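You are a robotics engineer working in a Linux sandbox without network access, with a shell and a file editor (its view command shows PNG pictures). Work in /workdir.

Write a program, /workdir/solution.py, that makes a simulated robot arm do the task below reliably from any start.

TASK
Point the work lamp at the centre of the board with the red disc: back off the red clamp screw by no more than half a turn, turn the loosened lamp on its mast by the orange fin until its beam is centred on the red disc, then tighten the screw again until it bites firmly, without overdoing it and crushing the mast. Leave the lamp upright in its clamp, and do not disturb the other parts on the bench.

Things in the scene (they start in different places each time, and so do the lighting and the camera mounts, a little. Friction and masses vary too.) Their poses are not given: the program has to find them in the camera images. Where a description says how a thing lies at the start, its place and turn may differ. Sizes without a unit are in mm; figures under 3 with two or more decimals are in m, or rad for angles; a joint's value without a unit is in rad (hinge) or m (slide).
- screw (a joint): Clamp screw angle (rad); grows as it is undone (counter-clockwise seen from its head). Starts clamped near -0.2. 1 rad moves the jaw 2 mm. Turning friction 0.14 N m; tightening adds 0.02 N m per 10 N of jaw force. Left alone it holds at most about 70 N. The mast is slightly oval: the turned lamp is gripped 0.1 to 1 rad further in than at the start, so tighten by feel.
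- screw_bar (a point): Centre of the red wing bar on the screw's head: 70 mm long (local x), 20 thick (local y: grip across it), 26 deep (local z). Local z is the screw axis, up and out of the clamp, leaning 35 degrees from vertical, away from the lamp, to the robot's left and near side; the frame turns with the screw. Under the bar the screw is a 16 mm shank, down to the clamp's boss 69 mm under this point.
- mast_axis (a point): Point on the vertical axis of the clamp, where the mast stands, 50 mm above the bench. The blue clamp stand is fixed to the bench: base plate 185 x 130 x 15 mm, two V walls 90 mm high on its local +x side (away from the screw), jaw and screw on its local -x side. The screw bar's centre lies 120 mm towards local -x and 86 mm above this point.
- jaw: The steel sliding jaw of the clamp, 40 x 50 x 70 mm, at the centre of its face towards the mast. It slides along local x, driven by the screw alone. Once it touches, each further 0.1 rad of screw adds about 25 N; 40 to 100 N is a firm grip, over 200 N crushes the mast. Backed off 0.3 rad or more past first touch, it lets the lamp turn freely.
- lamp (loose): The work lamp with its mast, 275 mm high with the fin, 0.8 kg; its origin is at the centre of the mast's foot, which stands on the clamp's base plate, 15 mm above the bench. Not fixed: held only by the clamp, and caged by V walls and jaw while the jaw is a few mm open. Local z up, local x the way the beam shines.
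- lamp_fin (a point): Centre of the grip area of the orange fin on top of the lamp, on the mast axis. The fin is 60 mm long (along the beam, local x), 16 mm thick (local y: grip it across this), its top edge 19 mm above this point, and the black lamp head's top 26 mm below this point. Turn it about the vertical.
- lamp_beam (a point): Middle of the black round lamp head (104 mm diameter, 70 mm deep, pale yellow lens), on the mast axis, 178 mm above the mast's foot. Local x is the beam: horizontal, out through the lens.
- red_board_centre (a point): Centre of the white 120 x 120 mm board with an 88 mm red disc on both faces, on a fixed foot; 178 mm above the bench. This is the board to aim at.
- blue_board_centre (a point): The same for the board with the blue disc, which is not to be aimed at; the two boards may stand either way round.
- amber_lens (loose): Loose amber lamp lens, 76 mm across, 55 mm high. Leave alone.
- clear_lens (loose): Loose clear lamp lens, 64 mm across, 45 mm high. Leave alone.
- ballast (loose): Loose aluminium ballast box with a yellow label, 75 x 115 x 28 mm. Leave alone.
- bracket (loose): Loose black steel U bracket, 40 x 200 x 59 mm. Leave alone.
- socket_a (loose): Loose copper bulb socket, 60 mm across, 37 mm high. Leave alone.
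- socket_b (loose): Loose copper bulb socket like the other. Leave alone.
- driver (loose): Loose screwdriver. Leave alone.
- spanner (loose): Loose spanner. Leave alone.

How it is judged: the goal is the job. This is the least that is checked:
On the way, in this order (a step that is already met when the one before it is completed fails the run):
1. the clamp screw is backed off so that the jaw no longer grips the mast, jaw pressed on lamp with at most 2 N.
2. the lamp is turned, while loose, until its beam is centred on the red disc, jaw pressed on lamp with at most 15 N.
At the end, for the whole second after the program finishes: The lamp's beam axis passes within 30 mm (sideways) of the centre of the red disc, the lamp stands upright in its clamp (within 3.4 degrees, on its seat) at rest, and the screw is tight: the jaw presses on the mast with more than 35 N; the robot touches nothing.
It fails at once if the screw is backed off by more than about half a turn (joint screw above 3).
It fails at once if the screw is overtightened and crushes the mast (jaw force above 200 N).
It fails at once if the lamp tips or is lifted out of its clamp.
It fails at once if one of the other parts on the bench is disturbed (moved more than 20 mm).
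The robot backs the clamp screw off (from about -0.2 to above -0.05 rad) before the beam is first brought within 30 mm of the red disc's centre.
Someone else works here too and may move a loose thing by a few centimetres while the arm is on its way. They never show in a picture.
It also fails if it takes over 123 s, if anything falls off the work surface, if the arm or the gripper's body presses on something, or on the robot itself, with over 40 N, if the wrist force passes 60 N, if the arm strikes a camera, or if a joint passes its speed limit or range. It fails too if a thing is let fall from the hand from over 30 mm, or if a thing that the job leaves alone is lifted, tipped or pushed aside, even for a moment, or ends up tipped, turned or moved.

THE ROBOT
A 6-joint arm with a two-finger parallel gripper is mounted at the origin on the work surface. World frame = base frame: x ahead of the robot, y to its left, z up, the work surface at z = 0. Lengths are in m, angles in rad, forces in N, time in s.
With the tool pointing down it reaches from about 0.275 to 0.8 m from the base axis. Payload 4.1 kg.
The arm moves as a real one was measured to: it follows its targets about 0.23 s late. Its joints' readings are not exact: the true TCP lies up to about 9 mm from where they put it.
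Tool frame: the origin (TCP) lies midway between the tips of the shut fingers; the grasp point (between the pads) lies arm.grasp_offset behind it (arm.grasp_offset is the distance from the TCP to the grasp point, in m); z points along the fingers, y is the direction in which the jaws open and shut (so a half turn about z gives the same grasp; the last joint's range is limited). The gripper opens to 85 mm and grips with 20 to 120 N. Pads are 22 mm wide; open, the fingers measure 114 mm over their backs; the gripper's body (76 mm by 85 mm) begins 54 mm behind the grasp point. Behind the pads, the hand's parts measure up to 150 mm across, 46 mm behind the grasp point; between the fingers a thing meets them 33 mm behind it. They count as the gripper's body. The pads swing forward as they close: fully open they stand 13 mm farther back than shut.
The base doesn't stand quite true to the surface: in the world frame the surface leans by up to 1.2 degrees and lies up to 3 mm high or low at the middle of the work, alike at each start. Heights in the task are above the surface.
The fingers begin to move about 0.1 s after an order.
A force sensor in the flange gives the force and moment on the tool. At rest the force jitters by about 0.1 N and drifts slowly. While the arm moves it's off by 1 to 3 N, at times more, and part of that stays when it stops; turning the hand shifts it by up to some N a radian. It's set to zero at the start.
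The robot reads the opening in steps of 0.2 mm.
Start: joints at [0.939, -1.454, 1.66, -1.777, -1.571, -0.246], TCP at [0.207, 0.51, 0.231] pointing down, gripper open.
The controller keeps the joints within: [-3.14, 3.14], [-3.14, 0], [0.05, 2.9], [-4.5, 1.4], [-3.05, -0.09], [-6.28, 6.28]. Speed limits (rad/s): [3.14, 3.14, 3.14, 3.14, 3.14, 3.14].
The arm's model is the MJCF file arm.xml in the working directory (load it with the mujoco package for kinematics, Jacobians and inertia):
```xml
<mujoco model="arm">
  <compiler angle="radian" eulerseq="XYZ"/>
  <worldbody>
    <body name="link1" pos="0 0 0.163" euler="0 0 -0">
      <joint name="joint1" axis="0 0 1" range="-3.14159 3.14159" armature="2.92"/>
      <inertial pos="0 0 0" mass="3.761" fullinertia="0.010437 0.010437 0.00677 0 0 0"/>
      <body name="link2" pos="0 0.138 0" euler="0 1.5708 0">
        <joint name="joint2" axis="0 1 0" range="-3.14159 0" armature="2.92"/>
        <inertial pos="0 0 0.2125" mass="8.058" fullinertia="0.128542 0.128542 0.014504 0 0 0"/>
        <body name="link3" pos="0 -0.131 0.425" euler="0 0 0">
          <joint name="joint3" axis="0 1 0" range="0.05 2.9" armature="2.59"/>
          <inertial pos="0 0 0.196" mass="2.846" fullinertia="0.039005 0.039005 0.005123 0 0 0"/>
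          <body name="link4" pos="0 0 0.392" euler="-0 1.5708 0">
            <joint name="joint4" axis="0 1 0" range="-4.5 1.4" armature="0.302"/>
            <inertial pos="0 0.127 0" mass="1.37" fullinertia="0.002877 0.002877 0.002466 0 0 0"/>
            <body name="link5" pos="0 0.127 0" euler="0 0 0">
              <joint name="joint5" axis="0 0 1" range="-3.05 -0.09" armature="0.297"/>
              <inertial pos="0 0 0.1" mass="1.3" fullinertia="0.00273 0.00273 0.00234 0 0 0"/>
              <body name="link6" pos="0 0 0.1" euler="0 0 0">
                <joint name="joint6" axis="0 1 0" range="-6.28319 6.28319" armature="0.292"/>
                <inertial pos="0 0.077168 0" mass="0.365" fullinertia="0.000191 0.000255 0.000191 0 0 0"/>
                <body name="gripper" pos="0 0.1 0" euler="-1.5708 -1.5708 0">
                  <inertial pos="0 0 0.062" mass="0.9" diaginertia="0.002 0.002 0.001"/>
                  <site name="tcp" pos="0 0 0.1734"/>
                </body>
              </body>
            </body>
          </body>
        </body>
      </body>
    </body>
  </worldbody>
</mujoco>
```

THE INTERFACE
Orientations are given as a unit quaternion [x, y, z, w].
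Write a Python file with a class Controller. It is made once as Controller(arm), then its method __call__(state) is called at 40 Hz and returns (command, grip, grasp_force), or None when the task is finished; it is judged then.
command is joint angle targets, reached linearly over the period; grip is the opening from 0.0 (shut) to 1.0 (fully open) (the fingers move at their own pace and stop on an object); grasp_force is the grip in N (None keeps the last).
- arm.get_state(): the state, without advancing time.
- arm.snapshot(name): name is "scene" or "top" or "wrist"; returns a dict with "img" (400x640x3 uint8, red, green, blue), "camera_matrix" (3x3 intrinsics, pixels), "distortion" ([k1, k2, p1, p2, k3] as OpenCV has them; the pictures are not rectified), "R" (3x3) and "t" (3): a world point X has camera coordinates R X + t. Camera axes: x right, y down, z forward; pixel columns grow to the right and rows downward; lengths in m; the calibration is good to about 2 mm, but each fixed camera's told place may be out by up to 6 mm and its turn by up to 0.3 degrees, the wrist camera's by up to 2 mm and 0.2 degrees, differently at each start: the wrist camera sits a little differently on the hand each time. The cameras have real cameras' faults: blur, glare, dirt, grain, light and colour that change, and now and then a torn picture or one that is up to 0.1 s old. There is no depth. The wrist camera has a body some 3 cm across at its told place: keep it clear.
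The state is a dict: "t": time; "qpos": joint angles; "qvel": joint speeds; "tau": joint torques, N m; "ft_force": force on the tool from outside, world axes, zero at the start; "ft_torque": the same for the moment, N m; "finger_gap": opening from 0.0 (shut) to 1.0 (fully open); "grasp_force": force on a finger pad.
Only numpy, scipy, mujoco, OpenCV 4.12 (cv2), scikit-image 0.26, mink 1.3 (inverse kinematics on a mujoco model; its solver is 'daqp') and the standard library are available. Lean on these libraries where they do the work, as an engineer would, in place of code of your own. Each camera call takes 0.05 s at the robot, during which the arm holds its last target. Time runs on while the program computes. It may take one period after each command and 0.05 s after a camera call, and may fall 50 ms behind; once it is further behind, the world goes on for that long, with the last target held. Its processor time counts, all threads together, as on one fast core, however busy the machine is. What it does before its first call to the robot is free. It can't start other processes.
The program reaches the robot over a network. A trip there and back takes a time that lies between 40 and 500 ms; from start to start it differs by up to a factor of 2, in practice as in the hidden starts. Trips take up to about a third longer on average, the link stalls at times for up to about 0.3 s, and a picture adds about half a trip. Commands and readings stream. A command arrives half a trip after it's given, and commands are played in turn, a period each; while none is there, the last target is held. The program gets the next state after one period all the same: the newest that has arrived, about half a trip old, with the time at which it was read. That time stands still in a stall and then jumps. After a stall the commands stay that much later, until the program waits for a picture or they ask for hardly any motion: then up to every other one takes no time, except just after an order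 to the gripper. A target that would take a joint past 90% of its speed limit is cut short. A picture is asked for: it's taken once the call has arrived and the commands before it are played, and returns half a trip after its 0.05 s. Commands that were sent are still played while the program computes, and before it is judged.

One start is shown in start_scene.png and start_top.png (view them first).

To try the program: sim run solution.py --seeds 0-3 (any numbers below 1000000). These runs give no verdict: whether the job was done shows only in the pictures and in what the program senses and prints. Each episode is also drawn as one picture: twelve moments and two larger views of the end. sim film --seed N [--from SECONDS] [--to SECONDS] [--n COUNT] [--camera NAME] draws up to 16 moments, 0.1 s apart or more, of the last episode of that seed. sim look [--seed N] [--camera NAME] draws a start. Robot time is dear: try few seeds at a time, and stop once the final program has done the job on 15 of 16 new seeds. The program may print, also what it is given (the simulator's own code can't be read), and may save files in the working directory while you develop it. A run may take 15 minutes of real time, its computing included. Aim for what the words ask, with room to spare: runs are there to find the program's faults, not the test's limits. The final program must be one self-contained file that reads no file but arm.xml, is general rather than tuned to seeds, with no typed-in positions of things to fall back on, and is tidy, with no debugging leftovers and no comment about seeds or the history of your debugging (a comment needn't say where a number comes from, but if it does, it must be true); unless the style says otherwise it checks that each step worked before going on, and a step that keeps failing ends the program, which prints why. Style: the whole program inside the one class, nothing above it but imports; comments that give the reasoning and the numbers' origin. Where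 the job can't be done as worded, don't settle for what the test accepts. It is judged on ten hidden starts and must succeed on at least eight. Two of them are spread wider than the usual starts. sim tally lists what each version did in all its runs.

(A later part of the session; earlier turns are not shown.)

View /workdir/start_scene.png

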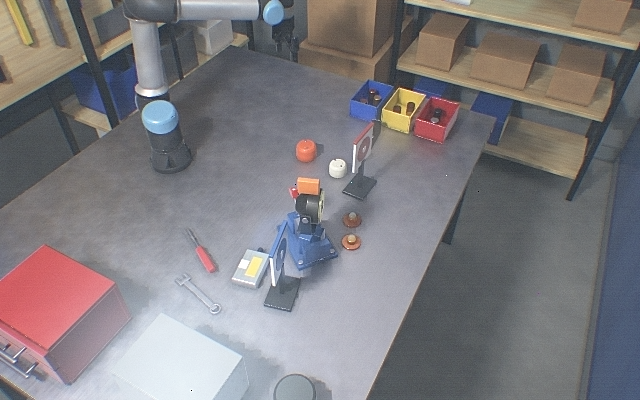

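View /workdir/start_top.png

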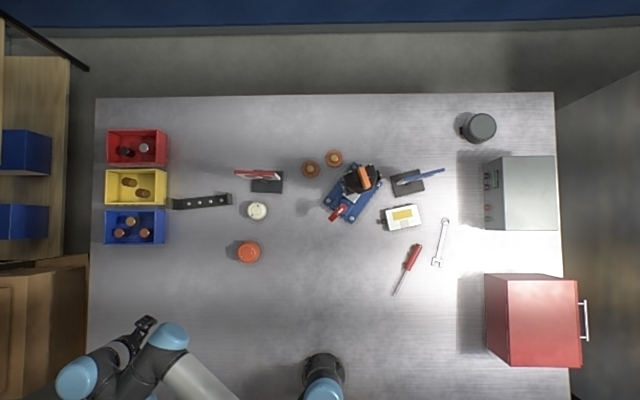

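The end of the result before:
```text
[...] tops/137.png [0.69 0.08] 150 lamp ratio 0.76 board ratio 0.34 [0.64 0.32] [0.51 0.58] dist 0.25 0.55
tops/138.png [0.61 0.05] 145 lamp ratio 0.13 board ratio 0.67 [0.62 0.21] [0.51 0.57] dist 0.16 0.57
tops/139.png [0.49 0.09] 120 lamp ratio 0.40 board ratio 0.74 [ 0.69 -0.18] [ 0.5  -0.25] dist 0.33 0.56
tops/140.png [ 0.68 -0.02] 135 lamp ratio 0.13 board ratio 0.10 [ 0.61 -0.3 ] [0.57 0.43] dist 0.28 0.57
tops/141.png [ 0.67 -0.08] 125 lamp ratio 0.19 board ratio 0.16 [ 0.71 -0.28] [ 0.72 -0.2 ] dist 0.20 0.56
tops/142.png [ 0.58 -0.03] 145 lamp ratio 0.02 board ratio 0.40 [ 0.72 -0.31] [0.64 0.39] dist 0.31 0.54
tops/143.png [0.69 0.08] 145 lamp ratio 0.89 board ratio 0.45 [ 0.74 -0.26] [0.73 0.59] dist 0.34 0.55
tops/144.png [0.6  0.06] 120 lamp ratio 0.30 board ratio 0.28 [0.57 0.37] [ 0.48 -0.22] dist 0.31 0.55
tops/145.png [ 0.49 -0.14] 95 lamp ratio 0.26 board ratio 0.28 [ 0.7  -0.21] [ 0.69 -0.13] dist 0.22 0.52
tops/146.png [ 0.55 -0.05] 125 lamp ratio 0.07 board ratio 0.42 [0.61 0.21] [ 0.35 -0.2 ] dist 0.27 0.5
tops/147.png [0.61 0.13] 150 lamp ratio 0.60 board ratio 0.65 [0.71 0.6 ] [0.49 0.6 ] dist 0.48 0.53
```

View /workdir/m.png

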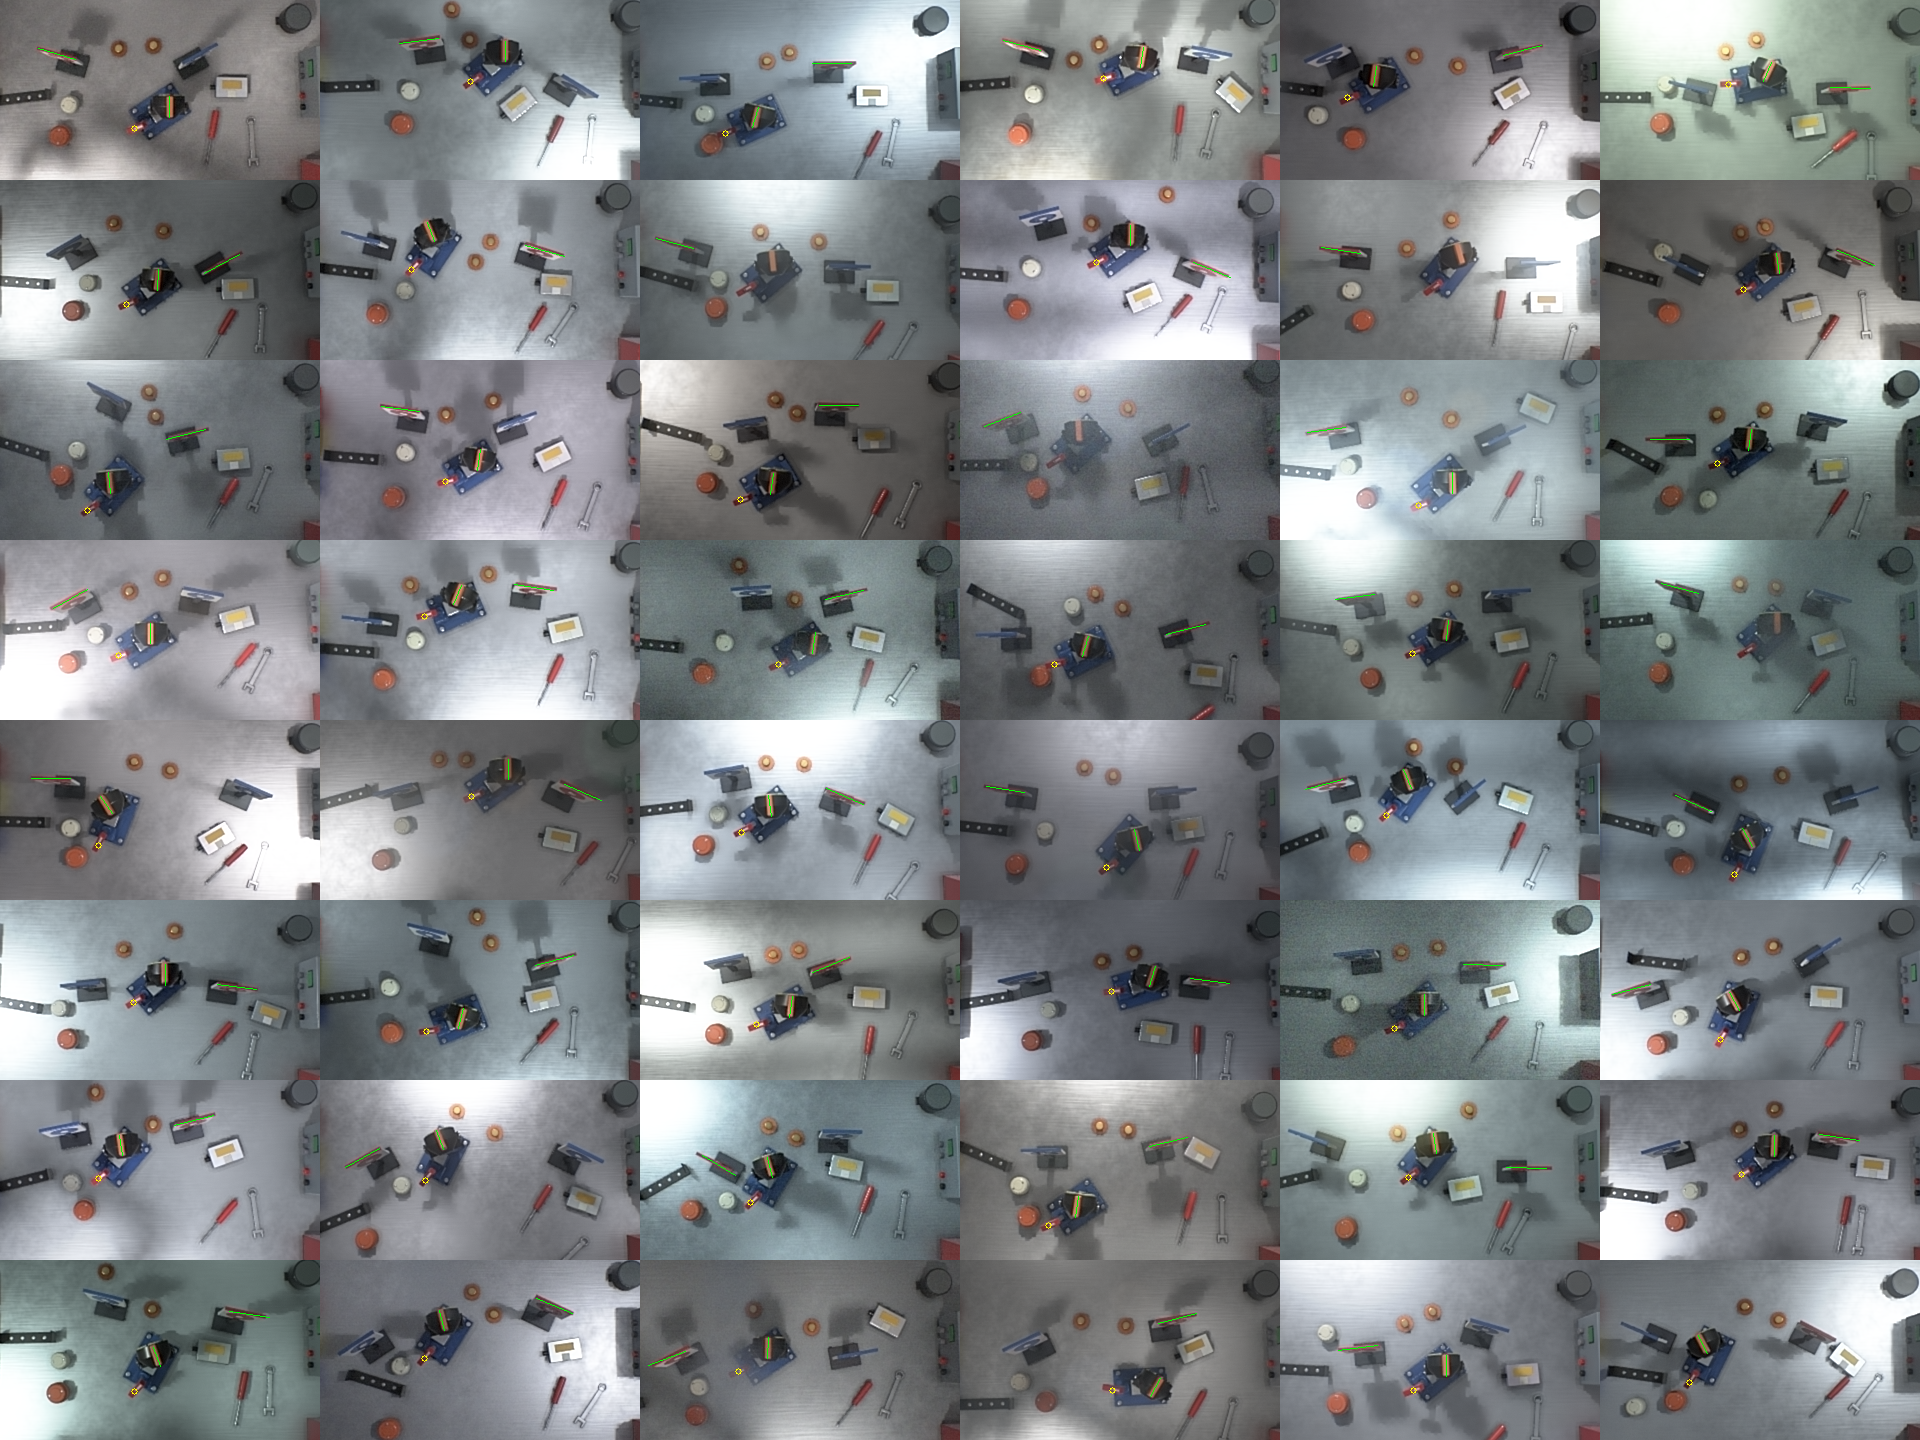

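```bash
cd /workdir; cat > solution.py <<'E'
import itertools

import cv2
import mink
import mujoco
import numpy as np
from scipy import ndimage
from scipy.optimize import least_squares
from scipy.spatial.transform import Rotation


class Controller:
    """Loosens the clamp screw, aims the lamp at the red disc and tightens by feel.

    The top camera gives rough places. The wrist camera then fits each part's known outline from
    close by; its pose comes from the joint readings, so their error largely cancels.

    The job is a generator that yields once per control period. Poses of the hand and of parts are
    6-vectors: position, lean of the up axis (x and y of a rotation vector), turn about that axis.
    The hand's position is its grasp point, and its turn is 0 with the camera towards +x.
    """

    class Failure(Exception):
        """A step did not work; the message says why."""

    DT = 0.025
    UP = np.array([0.0, 0.0, 1.0])

    # Sizes and heights from the task text (m, rad).
    FIN_Z, FIN_TOP, FIN_SIZE = 0.271, 0.290, (0.060, 0.016, 0.045)
    BAR_Z, BAR_OUT, BAR_SIZE, BAR_LEAN = 0.136, 0.120, (0.070, 0.020, 0.026), np.radians(35)
    HEAD_Z, HEAD_DEPTH = 0.193, 0.070
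    DISC_Z, DISC_RADIUS, BOARD_TOP = 0.178, 0.044, 0.238
    BOARD_THICKNESS = 0.008

    TRAVEL_Z = 0.36   # grasp point height that keeps the finger tips 50 mm above the fin
    HOVER = 0.065     # stand-off along a part's axis: clear of it, and all of it in the picture
    OPEN = 0.75       # 64 mm between the pads: over 20 mm to spare on each side of bar and fin

    BACK_OFF = 1.0
    # Plan views cover the bench within the arm's reach, in cells about one top-camera pixel wide.
    CELL, PLAN_ORIGIN, PLAN_SHAPE = 0.003, np.array([0.2, -0.48]), (240, 320)

    def __init__(self, arm):
        self.arm = arm
        cv2.setNumThreads(1)
        model = mujoco.MjModel.from_xml_path("arm.xml")
        self.config = mink.Configuration(model)
        self.reach = mink.FrameTask("tcp", "site", position_cost=1.0, orientation_cost=0.5)
        self.limits = [mink.ConfigurationLimit(model)]
        self.state = self.q = self.pose = None
        self.grip, self.grip_force = 1.0, 20.0
        self.camera_shift = np.zeros(3)
        self.job = self.run()

    def __call__(self, state):
        self.state = state
        try:
            next(self.job)
        except StopIteration:
            return None
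        return self.q.copy(), self.grip, self.grip_force

    # ---------------------------------------------------------------- geometry

    @staticmethod
    def heading(angle):
        return np.array([np.cos(angle), np.sin(angle), 0.0])

    @staticmethod
    def bearing(vector):
        return np.arctan2(vector[1], vector[0])

    @staticmethod
    def nearest(angle, reference, period=2 * np.pi):
        """The angle, give or take whole periods, that lies closest to the reference."""
        return angle - period * np.round((angle - reference) / period)

    @staticmethod
    def frame(pose):
        return (Rotation.from_rotvec([pose[3], pose[4], 0]) * Rotation.from_rotvec([0, 0, pose[5]])).as_matrix()

    def lean(self, towards, angle):
        return angle * self.heading(towards + np.pi / 2)[:2]

    def offset(self, pose, rise=0.0, turn=0.0):
        """The pose moved along and turned about its own up axis."""
        return pose + np.r_[rise * self.frame(pose)[:, 2], 0, 0, turn]

    def tool_frame(self, pose):
        return self.frame(pose) @ np.diag([1.0, -1.0, -1.0])

    # ---------------------------------------------------------------- motion

    def joints_for(self, pose):
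        rotation = self.tool_frame(pose)
        tcp = pose[:3] + self.arm.grasp_offset * rotation[:, 2]
        self.reach.set_target(mink.SE3.from_rotation_and_translation(mink.SO3.from_matrix(rotation), tcp))
        self.config.update(self.q)
        for _ in range(10):
            step = mink.solve_ik(self.config, [self.reach], 1.0, "daqp", 1e-6, limits=self.limits)
            self.config.integrate_inplace(step, 1.0)
            if np.abs(step).max() < 2e-3:
                break
        if np.abs(self.reach.compute_error(self.config)).max() > 1e-3:
            raise self.Failure(f"the hand cannot reach {pose[:3].round(3)}")
        return self.config.q.copy()

    def command(self, pose):
        self.q = self.joints_for(pose)
        self.pose = pose

    def move(self, goal, speed=0.3, spin=1.3):
        """Straight minimum-jerk move at the given mean speeds (m/s, rad/s)."""
        start, change = self.pose, goal - self.pose
        seconds = max(np.linalg.norm(change[:3]) / speed, np.linalg.norm(change[3:]) / spin)
        steps = int(np.hypot(seconds, min(0.5, 5 * seconds)) / self.DT) + 1
        for u in np.arange(1, steps + 1) / steps:
            self.command(start + change * u ** 3 * (10 - 15 * u + 6 * u * u))
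            yield

    def travel(self, goal):
        """Go to a pose by way of the free space above the lamp and the boards."""
        if self.pose[2] < self.TRAVEL_Z - 0.03:
            yield from self.move(np.r_[self.pose[:2], self.TRAVEL_Z, self.pose[3:]])
        if goal[2] < self.TRAVEL_Z - 0.03:
            yield from self.move(np.r_[goal[:2], self.TRAVEL_Z, goal[3:]])
        yield from self.move(goal)

    def wait(self, seconds):
        until = self.state["t"] + seconds
        while self.state["t"] < until:
            yield

    def settle(self):
        """Wait until the readings show the arm at rest on its target."""
        until = self.state["t"] + 2.0
        while self.state["t"] < until and (np.abs(self.state["qpos"] - self.q).max() > 0.003
                                           or np.abs(self.state["qvel"]).max() > 0.01):
            yield

    def feel(self, seconds=0.25):
        """Mean force and moment in the world frame, as one 6-vector."""
        readings = []
        for _ in self.wait(seconds):
            readings.append(np.r_[self.state["ft_force"], self.state["ft_torque"]])
            yield
        return np.mean(readings, axis=0)

    # ---------------------------------------------------------------- top camera

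    def plan_view(self, camera, image, height):
        """The picture resampled onto the horizontal plane at this height (rows x, columns y)."""
        to_camera = camera["R"] @ np.array([[0, self.CELL, self.PLAN_ORIGIN[0]],
                                            [self.CELL, 0, self.PLAN_ORIGIN[1]], [0, 0, height]])
        to_camera[:, 2] += camera["t"]
        maps = cv2.initUndistortRectifyMap(camera["camera_matrix"], camera["distortion"], np.linalg.inv(to_camera),
                                           np.eye(3), self.PLAN_SHAPE[::-1], cv2.CV_32FC1)
        return cv2.remap(image, *maps, cv2.INTER_LINEAR, borderMode=cv2.BORDER_REPLICATE)

    def beside(self, plan, step):
        """For each cell, the plan's value one step (m) away."""
        shift = np.float32([[1, 0, -step[1] / self.CELL], [0, 1, -step[0] / self.CELL]])
        return cv2.warpAffine(plan, shift, plan.shape[::-1], borderMode=cv2.BORDER_REPLICATE)

    def stripes(self, plan, length, flank):
        """How well each cell is the middle of a stripe that beats both its flanks all along, and its angle."""
        plan = cv2.GaussianBlur(plan, (0, 0), 1.0)
        angles = np.arange(24) * np.pi / 24
        scores = []
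        for angle in angles:
            along, across = self.heading(angle) * length, self.heading(angle + np.pi / 2) * flank
            mean = sum(self.beside(plan, along * k / 9) for k in (-1, 0, 1)) / 3
            ridge = mean - np.maximum(self.beside(mean, across), self.beside(mean, -across))
            thirds = np.array([self.beside(ridge, along / 3), ridge, self.beside(ridge, -along / 3)])
            scores.append(thirds.min(0) + thirds.mean(0) / 2)
        return np.maximum(np.max(scores, axis=0), 0), angles[np.argmax(scores, axis=0)]

    def peaks(self, score, count=3):
        tops = np.argwhere((score == ndimage.maximum_filter(score, 0.16 // self.CELL)) & (score > 0))
        return sorted(map(tuple, tops), key=lambda cell: -score[cell])[:count]

    def survey(self, camera):
        """Rough (fin pose, bearing of the screw) pairs and red board poses, the likeliest first."""
        def plan(image, height):
            return self.plan_view(camera, image, height)

        image = camera["img"].astype(np.float32)
        image /= np.median(plan(image, 0.0).reshape(-1, 3), axis=0)   # the bench is grey
        r, g, b = cv2.split(image)
        light = cv2.GaussianBlur(image.mean(2), (0, 0), 6) + 0.3
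        value = (image.max(2) * 100).clip(0, 255).astype(np.uint8)    # the bench is about 100
        place = self.PLAN_ORIGIN + self.CELL * np.dstack(np.indices(self.PLAN_SHAPE))

        # The lamp: an orange stripe on a dark head, over a blue plate, with a red bar beside it.
        fin, fin_angle = self.stripes(plan((r - g) / light, self.FIN_TOP), 0.06, 0.018)
        fin = np.sqrt(fin * self.stripes(plan((g - b / 2) / light, self.FIN_TOP), 0.06, 0.018)[0])
        head = np.maximum(1 - cv2.medianBlur(plan(value, 0.23), 25) / 100, 0.05)
        plate = cv2.blur(plan(((b - r) / light).clip(0, 0.2), 0.015), (50, 50))
        bar = self.stripes(plan((r - g - np.maximum(g - b, 0)) / light, self.BAR_Z + 0.01), 0.055, 0.022)[0]
        bearings = np.radians(np.arange(50, 225, 4))   # "left and near side", with a wide margin
        ring = np.array([self.beside(bar, (self.BAR_OUT + 0.005) * self.heading(a)) for a in bearings])
        lamps = [(np.r_[place[cell], self.FIN_Z, 0, 0, fin_angle[cell]], bearings[ring[:, cell[0], cell[1]].argmax()])
                 for cell in self.peaks(fin * head * plate * np.sqrt(ring.max(0)))]

        # The board: its top edge is a long thin stripe in the disc's colour, above a dark foot.
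        rim, rim_angle = self.stripes(plan((r - g) / light, self.BOARD_TOP), 0.14, 0.012)
        floor = plan(value, 0.01)
        foot = 1 - cv2.blur(floor, (20, 20)) / (cv2.medianBlur(floor, 61) + 1.0)
        boards = [np.r_[place[cell], self.DISC_Z, 0, 0, rim_angle[cell] + np.pi / 2]
                  for cell in self.peaks(rim * (foot.clip(0, 0.2) + 0.01), 6)]
        return lamps, boards

    # ---------------------------------------------------------------- wrist camera

    def look(self):
        yield from self.settle()
        yield from self.wait(0.1)   # a picture may be this old
        view = self.arm.snapshot("wrist")
        yield
        r, g, b = cv2.split(cv2.GaussianBlur(view["img"].astype(np.float32), (0, 0), 1.0))
        # Colour ratios ignore shading. Taking off the yellowness tells red from amber and copper.
        view["orange"] = (r - g) / (r + g + 60)
        view["red"] = (r - g - np.maximum(g - b, 0)) / (r + g + 60)
        return view

    def project(self, view, points, shift):
        return cv2.projectPoints(points @ view["R"].T + view["t"] + shift, np.zeros(3), np.zeros(3),
                                 view["camera_matrix"], view["distortion"])[0][:, 0]

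    def placed(self, points, pose):
        return points @ self.frame(pose).T + pose[:3]

    def shape(self, part):
        """The corners of a part in its own frame, and its colour."""
        if part == "disc":
            a = np.arange(48) * np.pi / 24
            return np.c_[np.full(48, self.BOARD_THICKNESS / 2),
                         self.DISC_RADIUS * np.cos(a), self.DISC_RADIUS * np.sin(a)], "red"
        cube = np.array(list(itertools.product((-0.5, 0.5), repeat=3)))
        if part == "bar":
            return cube * self.BAR_SIZE, "red"
        return cube * self.FIN_SIZE + self.UP * (self.FIN_TOP - self.FIN_Z - self.FIN_SIZE[2] / 2), "orange"

    def match(self, part, view, pose, turns):
        """Slide the part's silhouette over the picture, at each turn, for a first fix."""
        corners, colour = self.shape(part)
        scale, margin = 4, 30   # work at quarter size, within 120 pixels of the guess
        image = cv2.resize(view[colour].clip(0, 0.3), None, fx=1 / scale, fy=1 / scale, interpolation=cv2.INTER_AREA)
        fixes = []
        for turn in turns:
            trial = self.offset(pose, turn=turn)
            pixels = self.project(view, self.placed(corners, trial), self.camera_shift) / scale
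            inside = np.zeros(image.shape, np.uint8)
            cv2.fillConvexPoly(inside, cv2.convexHull(pixels.round().astype(np.int32)), 1)
            if not inside.any():
                raise self.Failure(f"the {part} is outside the wrist picture")
            around = cv2.dilate(inside, np.ones((7, 7), np.uint8)) - inside
            x, y, w, h = cv2.boundingRect(around)
            template = (inside / inside.sum() - around / max(around.sum(), 1))[y:y + h, x:x + w]
            window = np.pad(image, margin)[y:y + h + 2 * margin, x:x + w + 2 * margin]
            _, score, _, spot = cv2.minMaxLoc(cv2.matchTemplate(window, template.astype(np.float32), cv2.TM_CCORR))
            depth = (view["R"] @ pose[:3] + view["t"])[2]
            slide = (np.array(spot) - margin) * scale * depth / view["camera_matrix"][0, 0]
            fixes.append((score, trial + np.r_[slide @ view["R"][:2], 0, 0, 0]))
        return max(fixes, key=lambda fix: fix[0])[1]

    def edges(self, part, view, pose, shift, reach):
        """Points on the part's outline, their image normals, the colour edges found there, and which are real."""
        corners, colour = self.shape(part)
        pixels = self.project(view, self.placed(corners, pose), shift)
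        hull = cv2.convexHull(pixels.astype(np.float32), returnPoints=False)[:, 0]
        points, normals = [], []
        for i, j in zip(hull, np.roll(hull, -1)):
            side = pixels[j] - pixels[i]
            count = max(1, int(np.linalg.norm(side) / 6))
            points += [corners[i] + (corners[j] - corners[i]) * (k + 0.5) / count for k in range(count)]
            normals += [np.array([side[1], -side[0]]) / np.linalg.norm(side)] * count
        points, normals = np.array(points), np.array(normals)
        start = self.project(view, self.placed(points, pose), shift)
        steps = np.arange(-reach, reach + 0.1, 0.25)
        rays = start[:, None] + normals[:, None] * steps[:, None]

        def colour_at(distance):
            spots = rays + distance * normals[:, None]
            return ndimage.map_coordinates(view[colour], [spots[..., 1], spots[..., 0]], order=1, cval=np.nan)

        drop = np.nan_to_num(colour_at(-1.5) - colour_at(1.5))
        real = drop.max(1) > max(0.02, 0.3 * np.median(drop.max(1)))
        return points, normals, rays[np.arange(len(rays)), drop.argmax(1)], real

    def fit(self, part, views, pose, spread, calibrate=False):
        """Fit a part's pose to its outline in the views; `spread` is how far each term may be from the guess.

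        With `calibrate` the camera's place on the hand is fitted too: views from several turns of the
        hand tell it apart from the place of the part.
        """
        guess = np.r_[pose, self.camera_shift]
        spread = np.r_[spread, np.full(3, 0.0012 if calibrate else 1e-7)]

        def misses(values, found):
            return [((self.project(view, self.placed(points, values[:6]), values[6:]) - pixels) * normals).sum(1)
                    for view, (points, normals, pixels, _) in zip(views, found)]

        def residuals(x, found):
            # Errors along an outline go together, so each view weighs as 16 points good to a pixel.
            errors = [miss[real] for miss, (*_, real) in zip(misses(guess + x * spread, found), found)]
            return np.concatenate([np.arcsinh(e) * 4 / np.sqrt(len(e) + 1) for e in errors] + [x])

        x = np.zeros(9)
        for reach in (16, 7, 3):
            values = guess + x * spread
            found = [self.edges(part, view, values[:6], values[6:], reach) for view in views]
            x = least_squares(residuals, x, args=(found,), max_nfev=10, ftol=1e-3).x
        values = guess + x * spread
        shares = [np.mean((np.abs(miss) < 2) & real) for miss, (*_, real) in zip(misses(values, found), found)]
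        return values[:6], values[6:], min(shares)

    def locate(self, part, pose, spread, turns=(0.0,)):
        """Find the part from where the hand is, with new pictures if its outline does not fit."""
        for _ in range(3):
            view = yield from self.look()
            found, _, share = self.fit(part, [view], self.match(part, view, pose, turns), spread)
            if share > 0.6:
                return found, view
        raise self.Failure(f"the {part}'s outline was not found in the wrist picture")

    def paleness(self, view, fin, end):
        """Brightness of one end face of the lamp head (+1 or -1 along the fin) against the fin's."""
        a = np.arange(24) * np.pi / 12
        face = np.vstack([np.c_[np.full(24, end * self.HEAD_DEPTH / 2), radius * np.cos(a),
                                radius * np.sin(a) + self.HEAD_Z - self.FIN_Z] for radius in (0.02, 0.03)])
        top = np.c_[np.linspace(-0.02, 0.02, 9), np.zeros(9), np.full(9, self.FIN_TOP - self.FIN_Z)]

        def level(points, channel):
            pixels = self.project(view, self.placed(points, fin), self.camera_shift)
            return np.median(ndimage.map_coordinates(view["img"][..., channel], pixels.T[::-1], order=0))

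        return level(face, 1) / max(level(top, 0), 1)

    def viewpoint(self, target, side, distance, slant):
        """Hand pose from which the camera sees the target from one side, `slant` off the vertical."""
        camera, pitch = self.mount
        pose = np.r_[0, 0, 0, self.lean(side, slant - pitch), side]
        eye = target + distance * (np.sin(slant) * self.heading(side) + np.cos(slant) * self.UP)
        pose[:3] = eye - self.tool_frame(pose) @ camera
        return pose

    # ---------------------------------------------------------------- finding the parts

    def begin(self):
        """Take up the arm's start pose, read the camera's mount and survey the bench."""
        self.q = np.array(self.state["qpos"])
        self.config.update(self.q)
        tool = self.config.get_transform_frame_to_world("tcp", "site")
        rotation = tool.rotation().as_matrix()
        self.pose = np.r_[tool.translation() + self.arm.grasp_offset * self.UP, 0, 0, self.bearing(rotation[:, 0])]
        wrist = self.arm.snapshot("wrist")
        self.mount = (rotation.T @ (-wrist["R"].T @ wrist["t"] - self.pose[:3]),
                      np.arccos(wrist["R"][2] @ rotation[:, 2]))
        pictures = [self.arm.snapshot("top") for _ in range(3)]   # the median drops grain and a torn picture
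        yield from self.move(np.r_[self.pose[:2], self.TRAVEL_Z, self.pose[3:]])
        return self.survey(dict(pictures[0], img=np.median([p["img"] for p in pictures], axis=0)))

    def find_lamp(self, candidates):
        """The fin's pose, turned the way the beam shines, and the rough bearing of the screw."""
        spread = [0.02, 0.02, 0.006, 0.012, 0.012, 0.3]
        for fin, bearing in candidates:
            fin[5] = self.nearest(fin[5], self.bearing(fin), np.pi)
            try:
                yield from self.travel(self.offset(fin, self.HOVER + 0.015))
                fin, first = yield from self.locate("fin", fin, spread, np.linspace(-0.4, 0.4, 7))
                break
            except self.Failure as failure:
                print(f"no lamp at {fin[:2].round(2)}: {failure}")
        else:
            raise self.Failure("the lamp was not found")
        views = [first]
        for turn in (np.pi / 2, np.pi):
            yield from self.move(self.offset(fin * [1, 1, 1, 0, 0, 1], self.HOVER + 0.015, turn))
            views.append((yield from self.locate("fin", fin, spread))[1])
        fin, self.camera_shift, share = self.fit("fin", views, fin * [1, 1, 1, 0, 0, 1], spread, calibrate=True)
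        ahead, behind = self.paleness(views[0], fin, 1), self.paleness(views[-1], fin, -1)
        print("lamp", fin.round(4), self.camera_shift.round(4), share, ahead, behind)
        if behind > ahead:
            fin[5] = self.nearest(fin[5] + np.pi, 0)
        return fin, bearing

    def find_disc(self, candidates, fin, bearing):
        """Centre of the red board, from two views of the face that is towards the robot."""
        spread = [0.03, 0.03, 0.006, 0.012, 0.012, 0.3]
        bar = fin[:3] + self.BAR_OUT * self.heading(bearing)
        for disc in candidates:
            if np.linalg.norm((disc[:3] - fin[:3])[:2]) < 0.1 or np.linalg.norm((disc[:3] - bar)[:2]) < 0.06:
                continue   # the fin or the screw bar itself
            disc[5] = self.nearest(disc[5], self.bearing(disc) + np.pi, np.pi)
            try:
                views = []
                for swing in (-0.3, 0.3):
                    yield from self.travel(self.viewpoint(disc[:3], disc[5] + swing, 0.37, 0.7))
                    disc, view = yield from self.locate("disc", disc, spread, (-0.15, 0, 0.15))
                    views.append(view)
            except self.Failure as failure:
                print(f"no red disc at {disc[:2].round(2)}: {failure}")
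                continue
            both, _, share = self.fit("disc", views, disc, spread)
            print("disc", disc.round(4), both.round(4), share)
            return both[:3]
        raise self.Failure("the red disc was not found")

    def find_bar(self, fin, bearing):
        """The screw bar's pose, turned so that the camera is on the lamp's side, high above the clutter."""
        spread = [0.02, 0.02, 0.008, 0.02, 0.02, 0.3]
        bar = np.r_[(fin[:3] + self.BAR_OUT * self.heading(bearing))[:2], self.BAR_Z,
                    self.lean(bearing, self.BAR_LEAN), bearing - np.pi]
        views = []
        for turn in (0.0, 0.9, -0.9):
            stand = self.offset(np.r_[bar[:5], bearing - np.pi], self.HOVER + 0.015, turn)
            yield from self.move(stand) if views else self.travel(stand)
            bar, view = yield from self.locate("bar", bar, spread, (0.0,) if views else np.linspace(-1.5, 1.5, 21))
            views.append(view)
            print("bar", bar.round(4))
            bearing = self.nearest(self.bearing(bar - fin), bearing)
            bar[3:5] = self.lean(bearing, self.BAR_LEAN)
        bar, shift, share = self.fit("bar", views, bar, spread)
        print("bar", bar.round(4), shift, share, np.linalg.norm((bar - fin)[:2]), self.lean(bearing, self.BAR_LEAN))
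        return bar

    # ---------------------------------------------------------------- handling

    def take(self, pose, width, force):
        """Close on a part from the hover pose above it."""
        self.grip = self.OPEN
        yield from self.move(self.offset(pose, self.HOVER))
        yield from self.move(pose, speed=0.08)
        yield from self.settle()
        free = yield from self.feel()
        self.grip, self.grip_force = 0.0, force
        yield from self.wait(1.6)
        held = yield from self.feel()
        print("take", self.state["t"], self.state["finger_gap"] * 85, self.state["grasp_force"], (held - free).round(2))

    def release(self):
        self.grip = self.OPEN
        yield from self.wait(1.0)
        yield from self.move(self.offset(self.pose, self.HOVER + 0.015), speed=0.12)

    def run(self):
        try:
            lamps, boards = yield from self.begin()
            fin, bearing = yield from self.find_lamp(lamps)
            disc = yield from self.find_disc(boards, fin, bearing)
            bar = yield from self.find_bar(fin, bearing)
            yield from self.take(bar, 0.02, 50)
            yield from self.move(self.offset(bar, turn=self.BACK_OFF), spin=0.4)
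            yield from self.settle()
            yield from self.release()
            bar, _ = yield from self.locate("bar", self.offset(bar, turn=self.BACK_OFF), [.002, .002, .002, .002, .002, .3])
            print("bar", bar.round(4))
            yield from self.travel(self.offset(fin * [1, 1, 1, 0, 0, 1], self.HOVER + 0.015))
            fin, _ = yield from self.locate("fin", fin, [.005, .005, .001, .01, .01, .3])
            aim = self.bearing(disc - fin[:3])
            print("fin", fin.round(4), aim)
            grasp = self.offset(fin * [1, 1, 1, 0, 0, 1], 0.004)
            yield from self.take(grasp, 0.016, 20)
            yield from self.move(np.r_[grasp[:5], aim], spin=0.5)
            yield from self.settle()
            yield from self.release()
            fin, _ = yield from self.locate("fin", np.r_[fin[:5], aim], [.005, .005, .001, .01, .01, .3])
            print("fin", fin.round(4), aim)
            yield from self.travel(self.offset(bar, self.HOVER))
            yield from self.take(bar, 0.02, 50)
            axis = self.frame(bar)[:, 2]
            seen = []
            for k in range(400):
                self.command(self.offset(self.pose, turn=-0.25 * self.DT))
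                yield
                seen.append(self.state["ft_torque"] @ axis)
                if k > 100 and np.mean(seen[-5:]) - np.mean(seen[60:100]) > 0.09:
                    break
            yield from self.wait(2.0)
            print("tight", self.pose[5] - bar[5])
            yield from self.release()
            bar, _ = yield from self.locate("bar", np.r_[bar[:5], self.pose[5]], [.002, .002, .002, .002, .002, .3])
            print("bar", bar.round(4), self.pose[5])
            yield from self.travel(self.offset(fin * [1, 1, 1, 0, 0, 1], self.HOVER + 0.015))
            fin, _ = yield from self.locate("fin", fin, [.005, .005, .001, .01, .01, .3])
            print("fin", fin.round(4), aim)
        except self.Failure as failure:
            print(f"Stopped: {failure}")
E
cat > wrap.txt <<'E'


import pickle, glob, time
Base = Controller
class Controller(Base):
    def __init__(s, arm):
        super().__init__(arm); s.L=[]; s.F=[]; s.S=None
    def survey(s, cam):
        s.S=cam; return super().survey(cam)
    def fit(s, part, views, pose, spread, *a, **k):
        t=time.process_time(); r=super().fit(part, views, pose, spread, *a, **k)
        s.F.append((part,[{k:v[k] for k in ('img','R','t','camera_matrix','distortion')} for v in views],pose.copy(),spread,[np.copy(x) for x in r],s.state['t'],time.process_time()-t)); return r
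    def __call__(s, st):
        try: r=super().__call__(st)
        except Exception:
            import traceback; print(traceback.format_exc()); r=None
        s.L.append(np.r_[st['t'],s.q,st['qpos'],st['ft_force'],st['ft_torque'],s.pose,st['finger_gap'],st['grasp_force'],s.grip,st['tau']])
        if r is None:
            n='d/r_%d.pkl'%int(time.time()*10%1e7); pickle.dump((np.array(s.L),s.F,s.S),open(n,'wb')); print('saved',n)
        return r
E
cat > show.py <<'E'
import sys,pickle,cv2,numpy as np
from solution import Controller
c=Controller(None)
L,F,S=pickle.load(open(sys.argv[1],'rb')); ims=[]
for part,views,p0,sp,(p,sh,share),t,cpu in F:
    print(part,len(views),p.round(4),round(float(share),2),t,round(cpu,2))
    if len(views)>1: continue
    v=views[0]; im=v['img'][...,::-1].copy()
    px=c.project(v,c.placed(c.shape(part)[0],p),sh)
    cv2.polylines(im,[cv2.convexHull((px*16).astype(np.int32))],True,(0,255,0),1,cv2.LINE_AA,4)
    cv2.putText(im,'%s %.2f t%.0f'%(part,share,t),(5,20),0,.6,(0,255,255),2); ims.append(im)
while len(ims)%3: ims.append(ims[0]*0)
cv2.imwrite('m.png',np.vstack([np.hstack(ims[i:i+3]) for i in range(0,len(ims),3)]))
E
cat solution.py wrap.txt > dev.py; sim run dev.py --seeds 4; python show.py $(ls -t d/r_*|head -1)
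```

View /workdir/m.png

```text
seed 4: ran (76.78 s, 0.32 s of it while the program computed)
  peaks (forces smoothed over 0.04 s; joint_speed as a share of its limit): {'wrist_N': 26.98, 'joint_speed': 0.8}
  printed:
    lamp [ 0.7088 -0.0185  0.2723  0.0009 -0.0114 -0.2108] [-0.0009  0.0012  0.0004] 0.8780487804878049 0.5913978494623656 0.5165094339622641
    disc [ 6.3090e-01  3.0350e-01  1.8530e-01  2.0000e-03 -1.6800e-02  3.2618e+00] [ 6.3060e-01  3.0340e-01  1.8560e-01  2.2000e-03 -1.8400e-02  3.2603e+00] 1.0
    bar [ 0.6534  0.084   0.1359 -0.5568 -0.2507 -1.2097]
    bar [ 0.6535  0.0829  0.1367 -0.5591 -0.2593 -1.2054]
    bar [ 0.6582  0.0849  0.128  -0.536  -0.3049 -1.195 ]
    bar [ 0.6535  0.0844  0.1381 -0.5607 -0.2517 -1.2106] [-0.00087124  0.00118255  0.00037846] 0.5795454545454546 0.1168043642496565 [-0.54863537 -0.26861788]
    take 30.7 20.256674473067918 52.31928616762161 [-2.28  0.16  0.    0.24 -0.34  0.21]
    bar [ 0.6533  0.0829  0.1365 -0.5606 -0.2518 -0.2008]
    fin [ 0.7085 -0.0184  0.2722  0.004  -0.0141 -0.2052] 1.808286639217624
    take 43.3833 15.670257611241219 19.530997574329376 [ 0.22  1.59  1.09  0.91  0.01 -0.01]
    fin [ 0.7054 -0.0175  0.2716  0.0058 -0.0166  1.8127] 1.808286639217624
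    take 57.1417 19.68337236533958 51.196524747647345 [ 0.19  1.76  0.09  1.13 -0.15  0.34]
    tight -1.987500000000014
    bar [ 0.6541  0.0852  0.1373 -0.5606 -0.2519 -1.9896] -2.1882674226909007
    fin [ 0.7091 -0.0187  0.272   0.0091 -0.0205  1.6839] 1.808286639217624
    saved d/r_2221159.pkl
seed 4 drawn, picture: /workdir/pics/film_3_4.png
1 run
fin 1 [ 0.7078 -0.0174  0.2719  0.0024 -0.0056 -0.2037] 0.96 5.9167 0.02
fin 1 [ 0.7077 -0.0202  0.2708  0.0073 -0.0099 -0.2227] 0.87 8.5167 0.02
fin 1 [ 7.099e-01 -1.970e-02  2.725e-01  5.000e-04 -3.300e-03 -2.112e-01] 0.99 11.075 0.02
fin 3 [ 0.7088 -0.0185  0.2723  0.0009 -0.0114 -0.2108] 0.88 11.075 0.04
disc 1 [ 6.3090e-01  3.0330e-01  1.8510e-01  1.3000e-03 -1.1200e-02  3.2605e+00] 1.0 13.675 0.02
disc 1 [ 6.3090e-01  3.0350e-01  1.8530e-01  2.0000e-03 -1.6800e-02  3.2618e+00] 1.0 15.7 0.02
disc 2 [ 6.3060e-01  3.0340e-01  1.8560e-01  2.2000e-03 -1.8400e-02  3.2603e+00] 1.0 15.7 0.02
bar 1 [ 0.6534  0.084   0.1359 -0.5568 -0.2507 -1.2097] 0.92 21.375 0.02
bar 1 [ 0.6535  0.0829  0.1367 -0.5591 -0.2593 -1.2054] 0.91 23.5667 0.02
bar 1 [ 0.6582  0.0849  0.128  -0.536  -0.3049 -1.195 ] 0.95 26.2667 0.02
bar 3 [ 0.6535  0.0844  0.1381 -0.5607 -0.2517 -1.2106] 0.58 26.2667 0.05
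bar 1 [ 0.6533  0.0829  0.1365 -0.5606 -0.2518 -0.2008] 0.89 36.7417 0.02
fin 1 [ 0.7085 -0.0184  0.2722  0.004  -0.0141 -0.2052] 0.95 39.5167 0.02
fin 1 [ 0.7054 -0.0175  0.2716  0.0058 -0.0166  1.8127] 0.97 50.9333 0.02
bar 1 [ 0.6541  0.0852  0.1373 -0.5606 -0.2519 -1.9896] 0.95 70.1083 0.02
fin 1 [ 0.7091 -0.0187  0.272   0.0091 -0.0205  1.6839] 0.86 75.275 0.03
```

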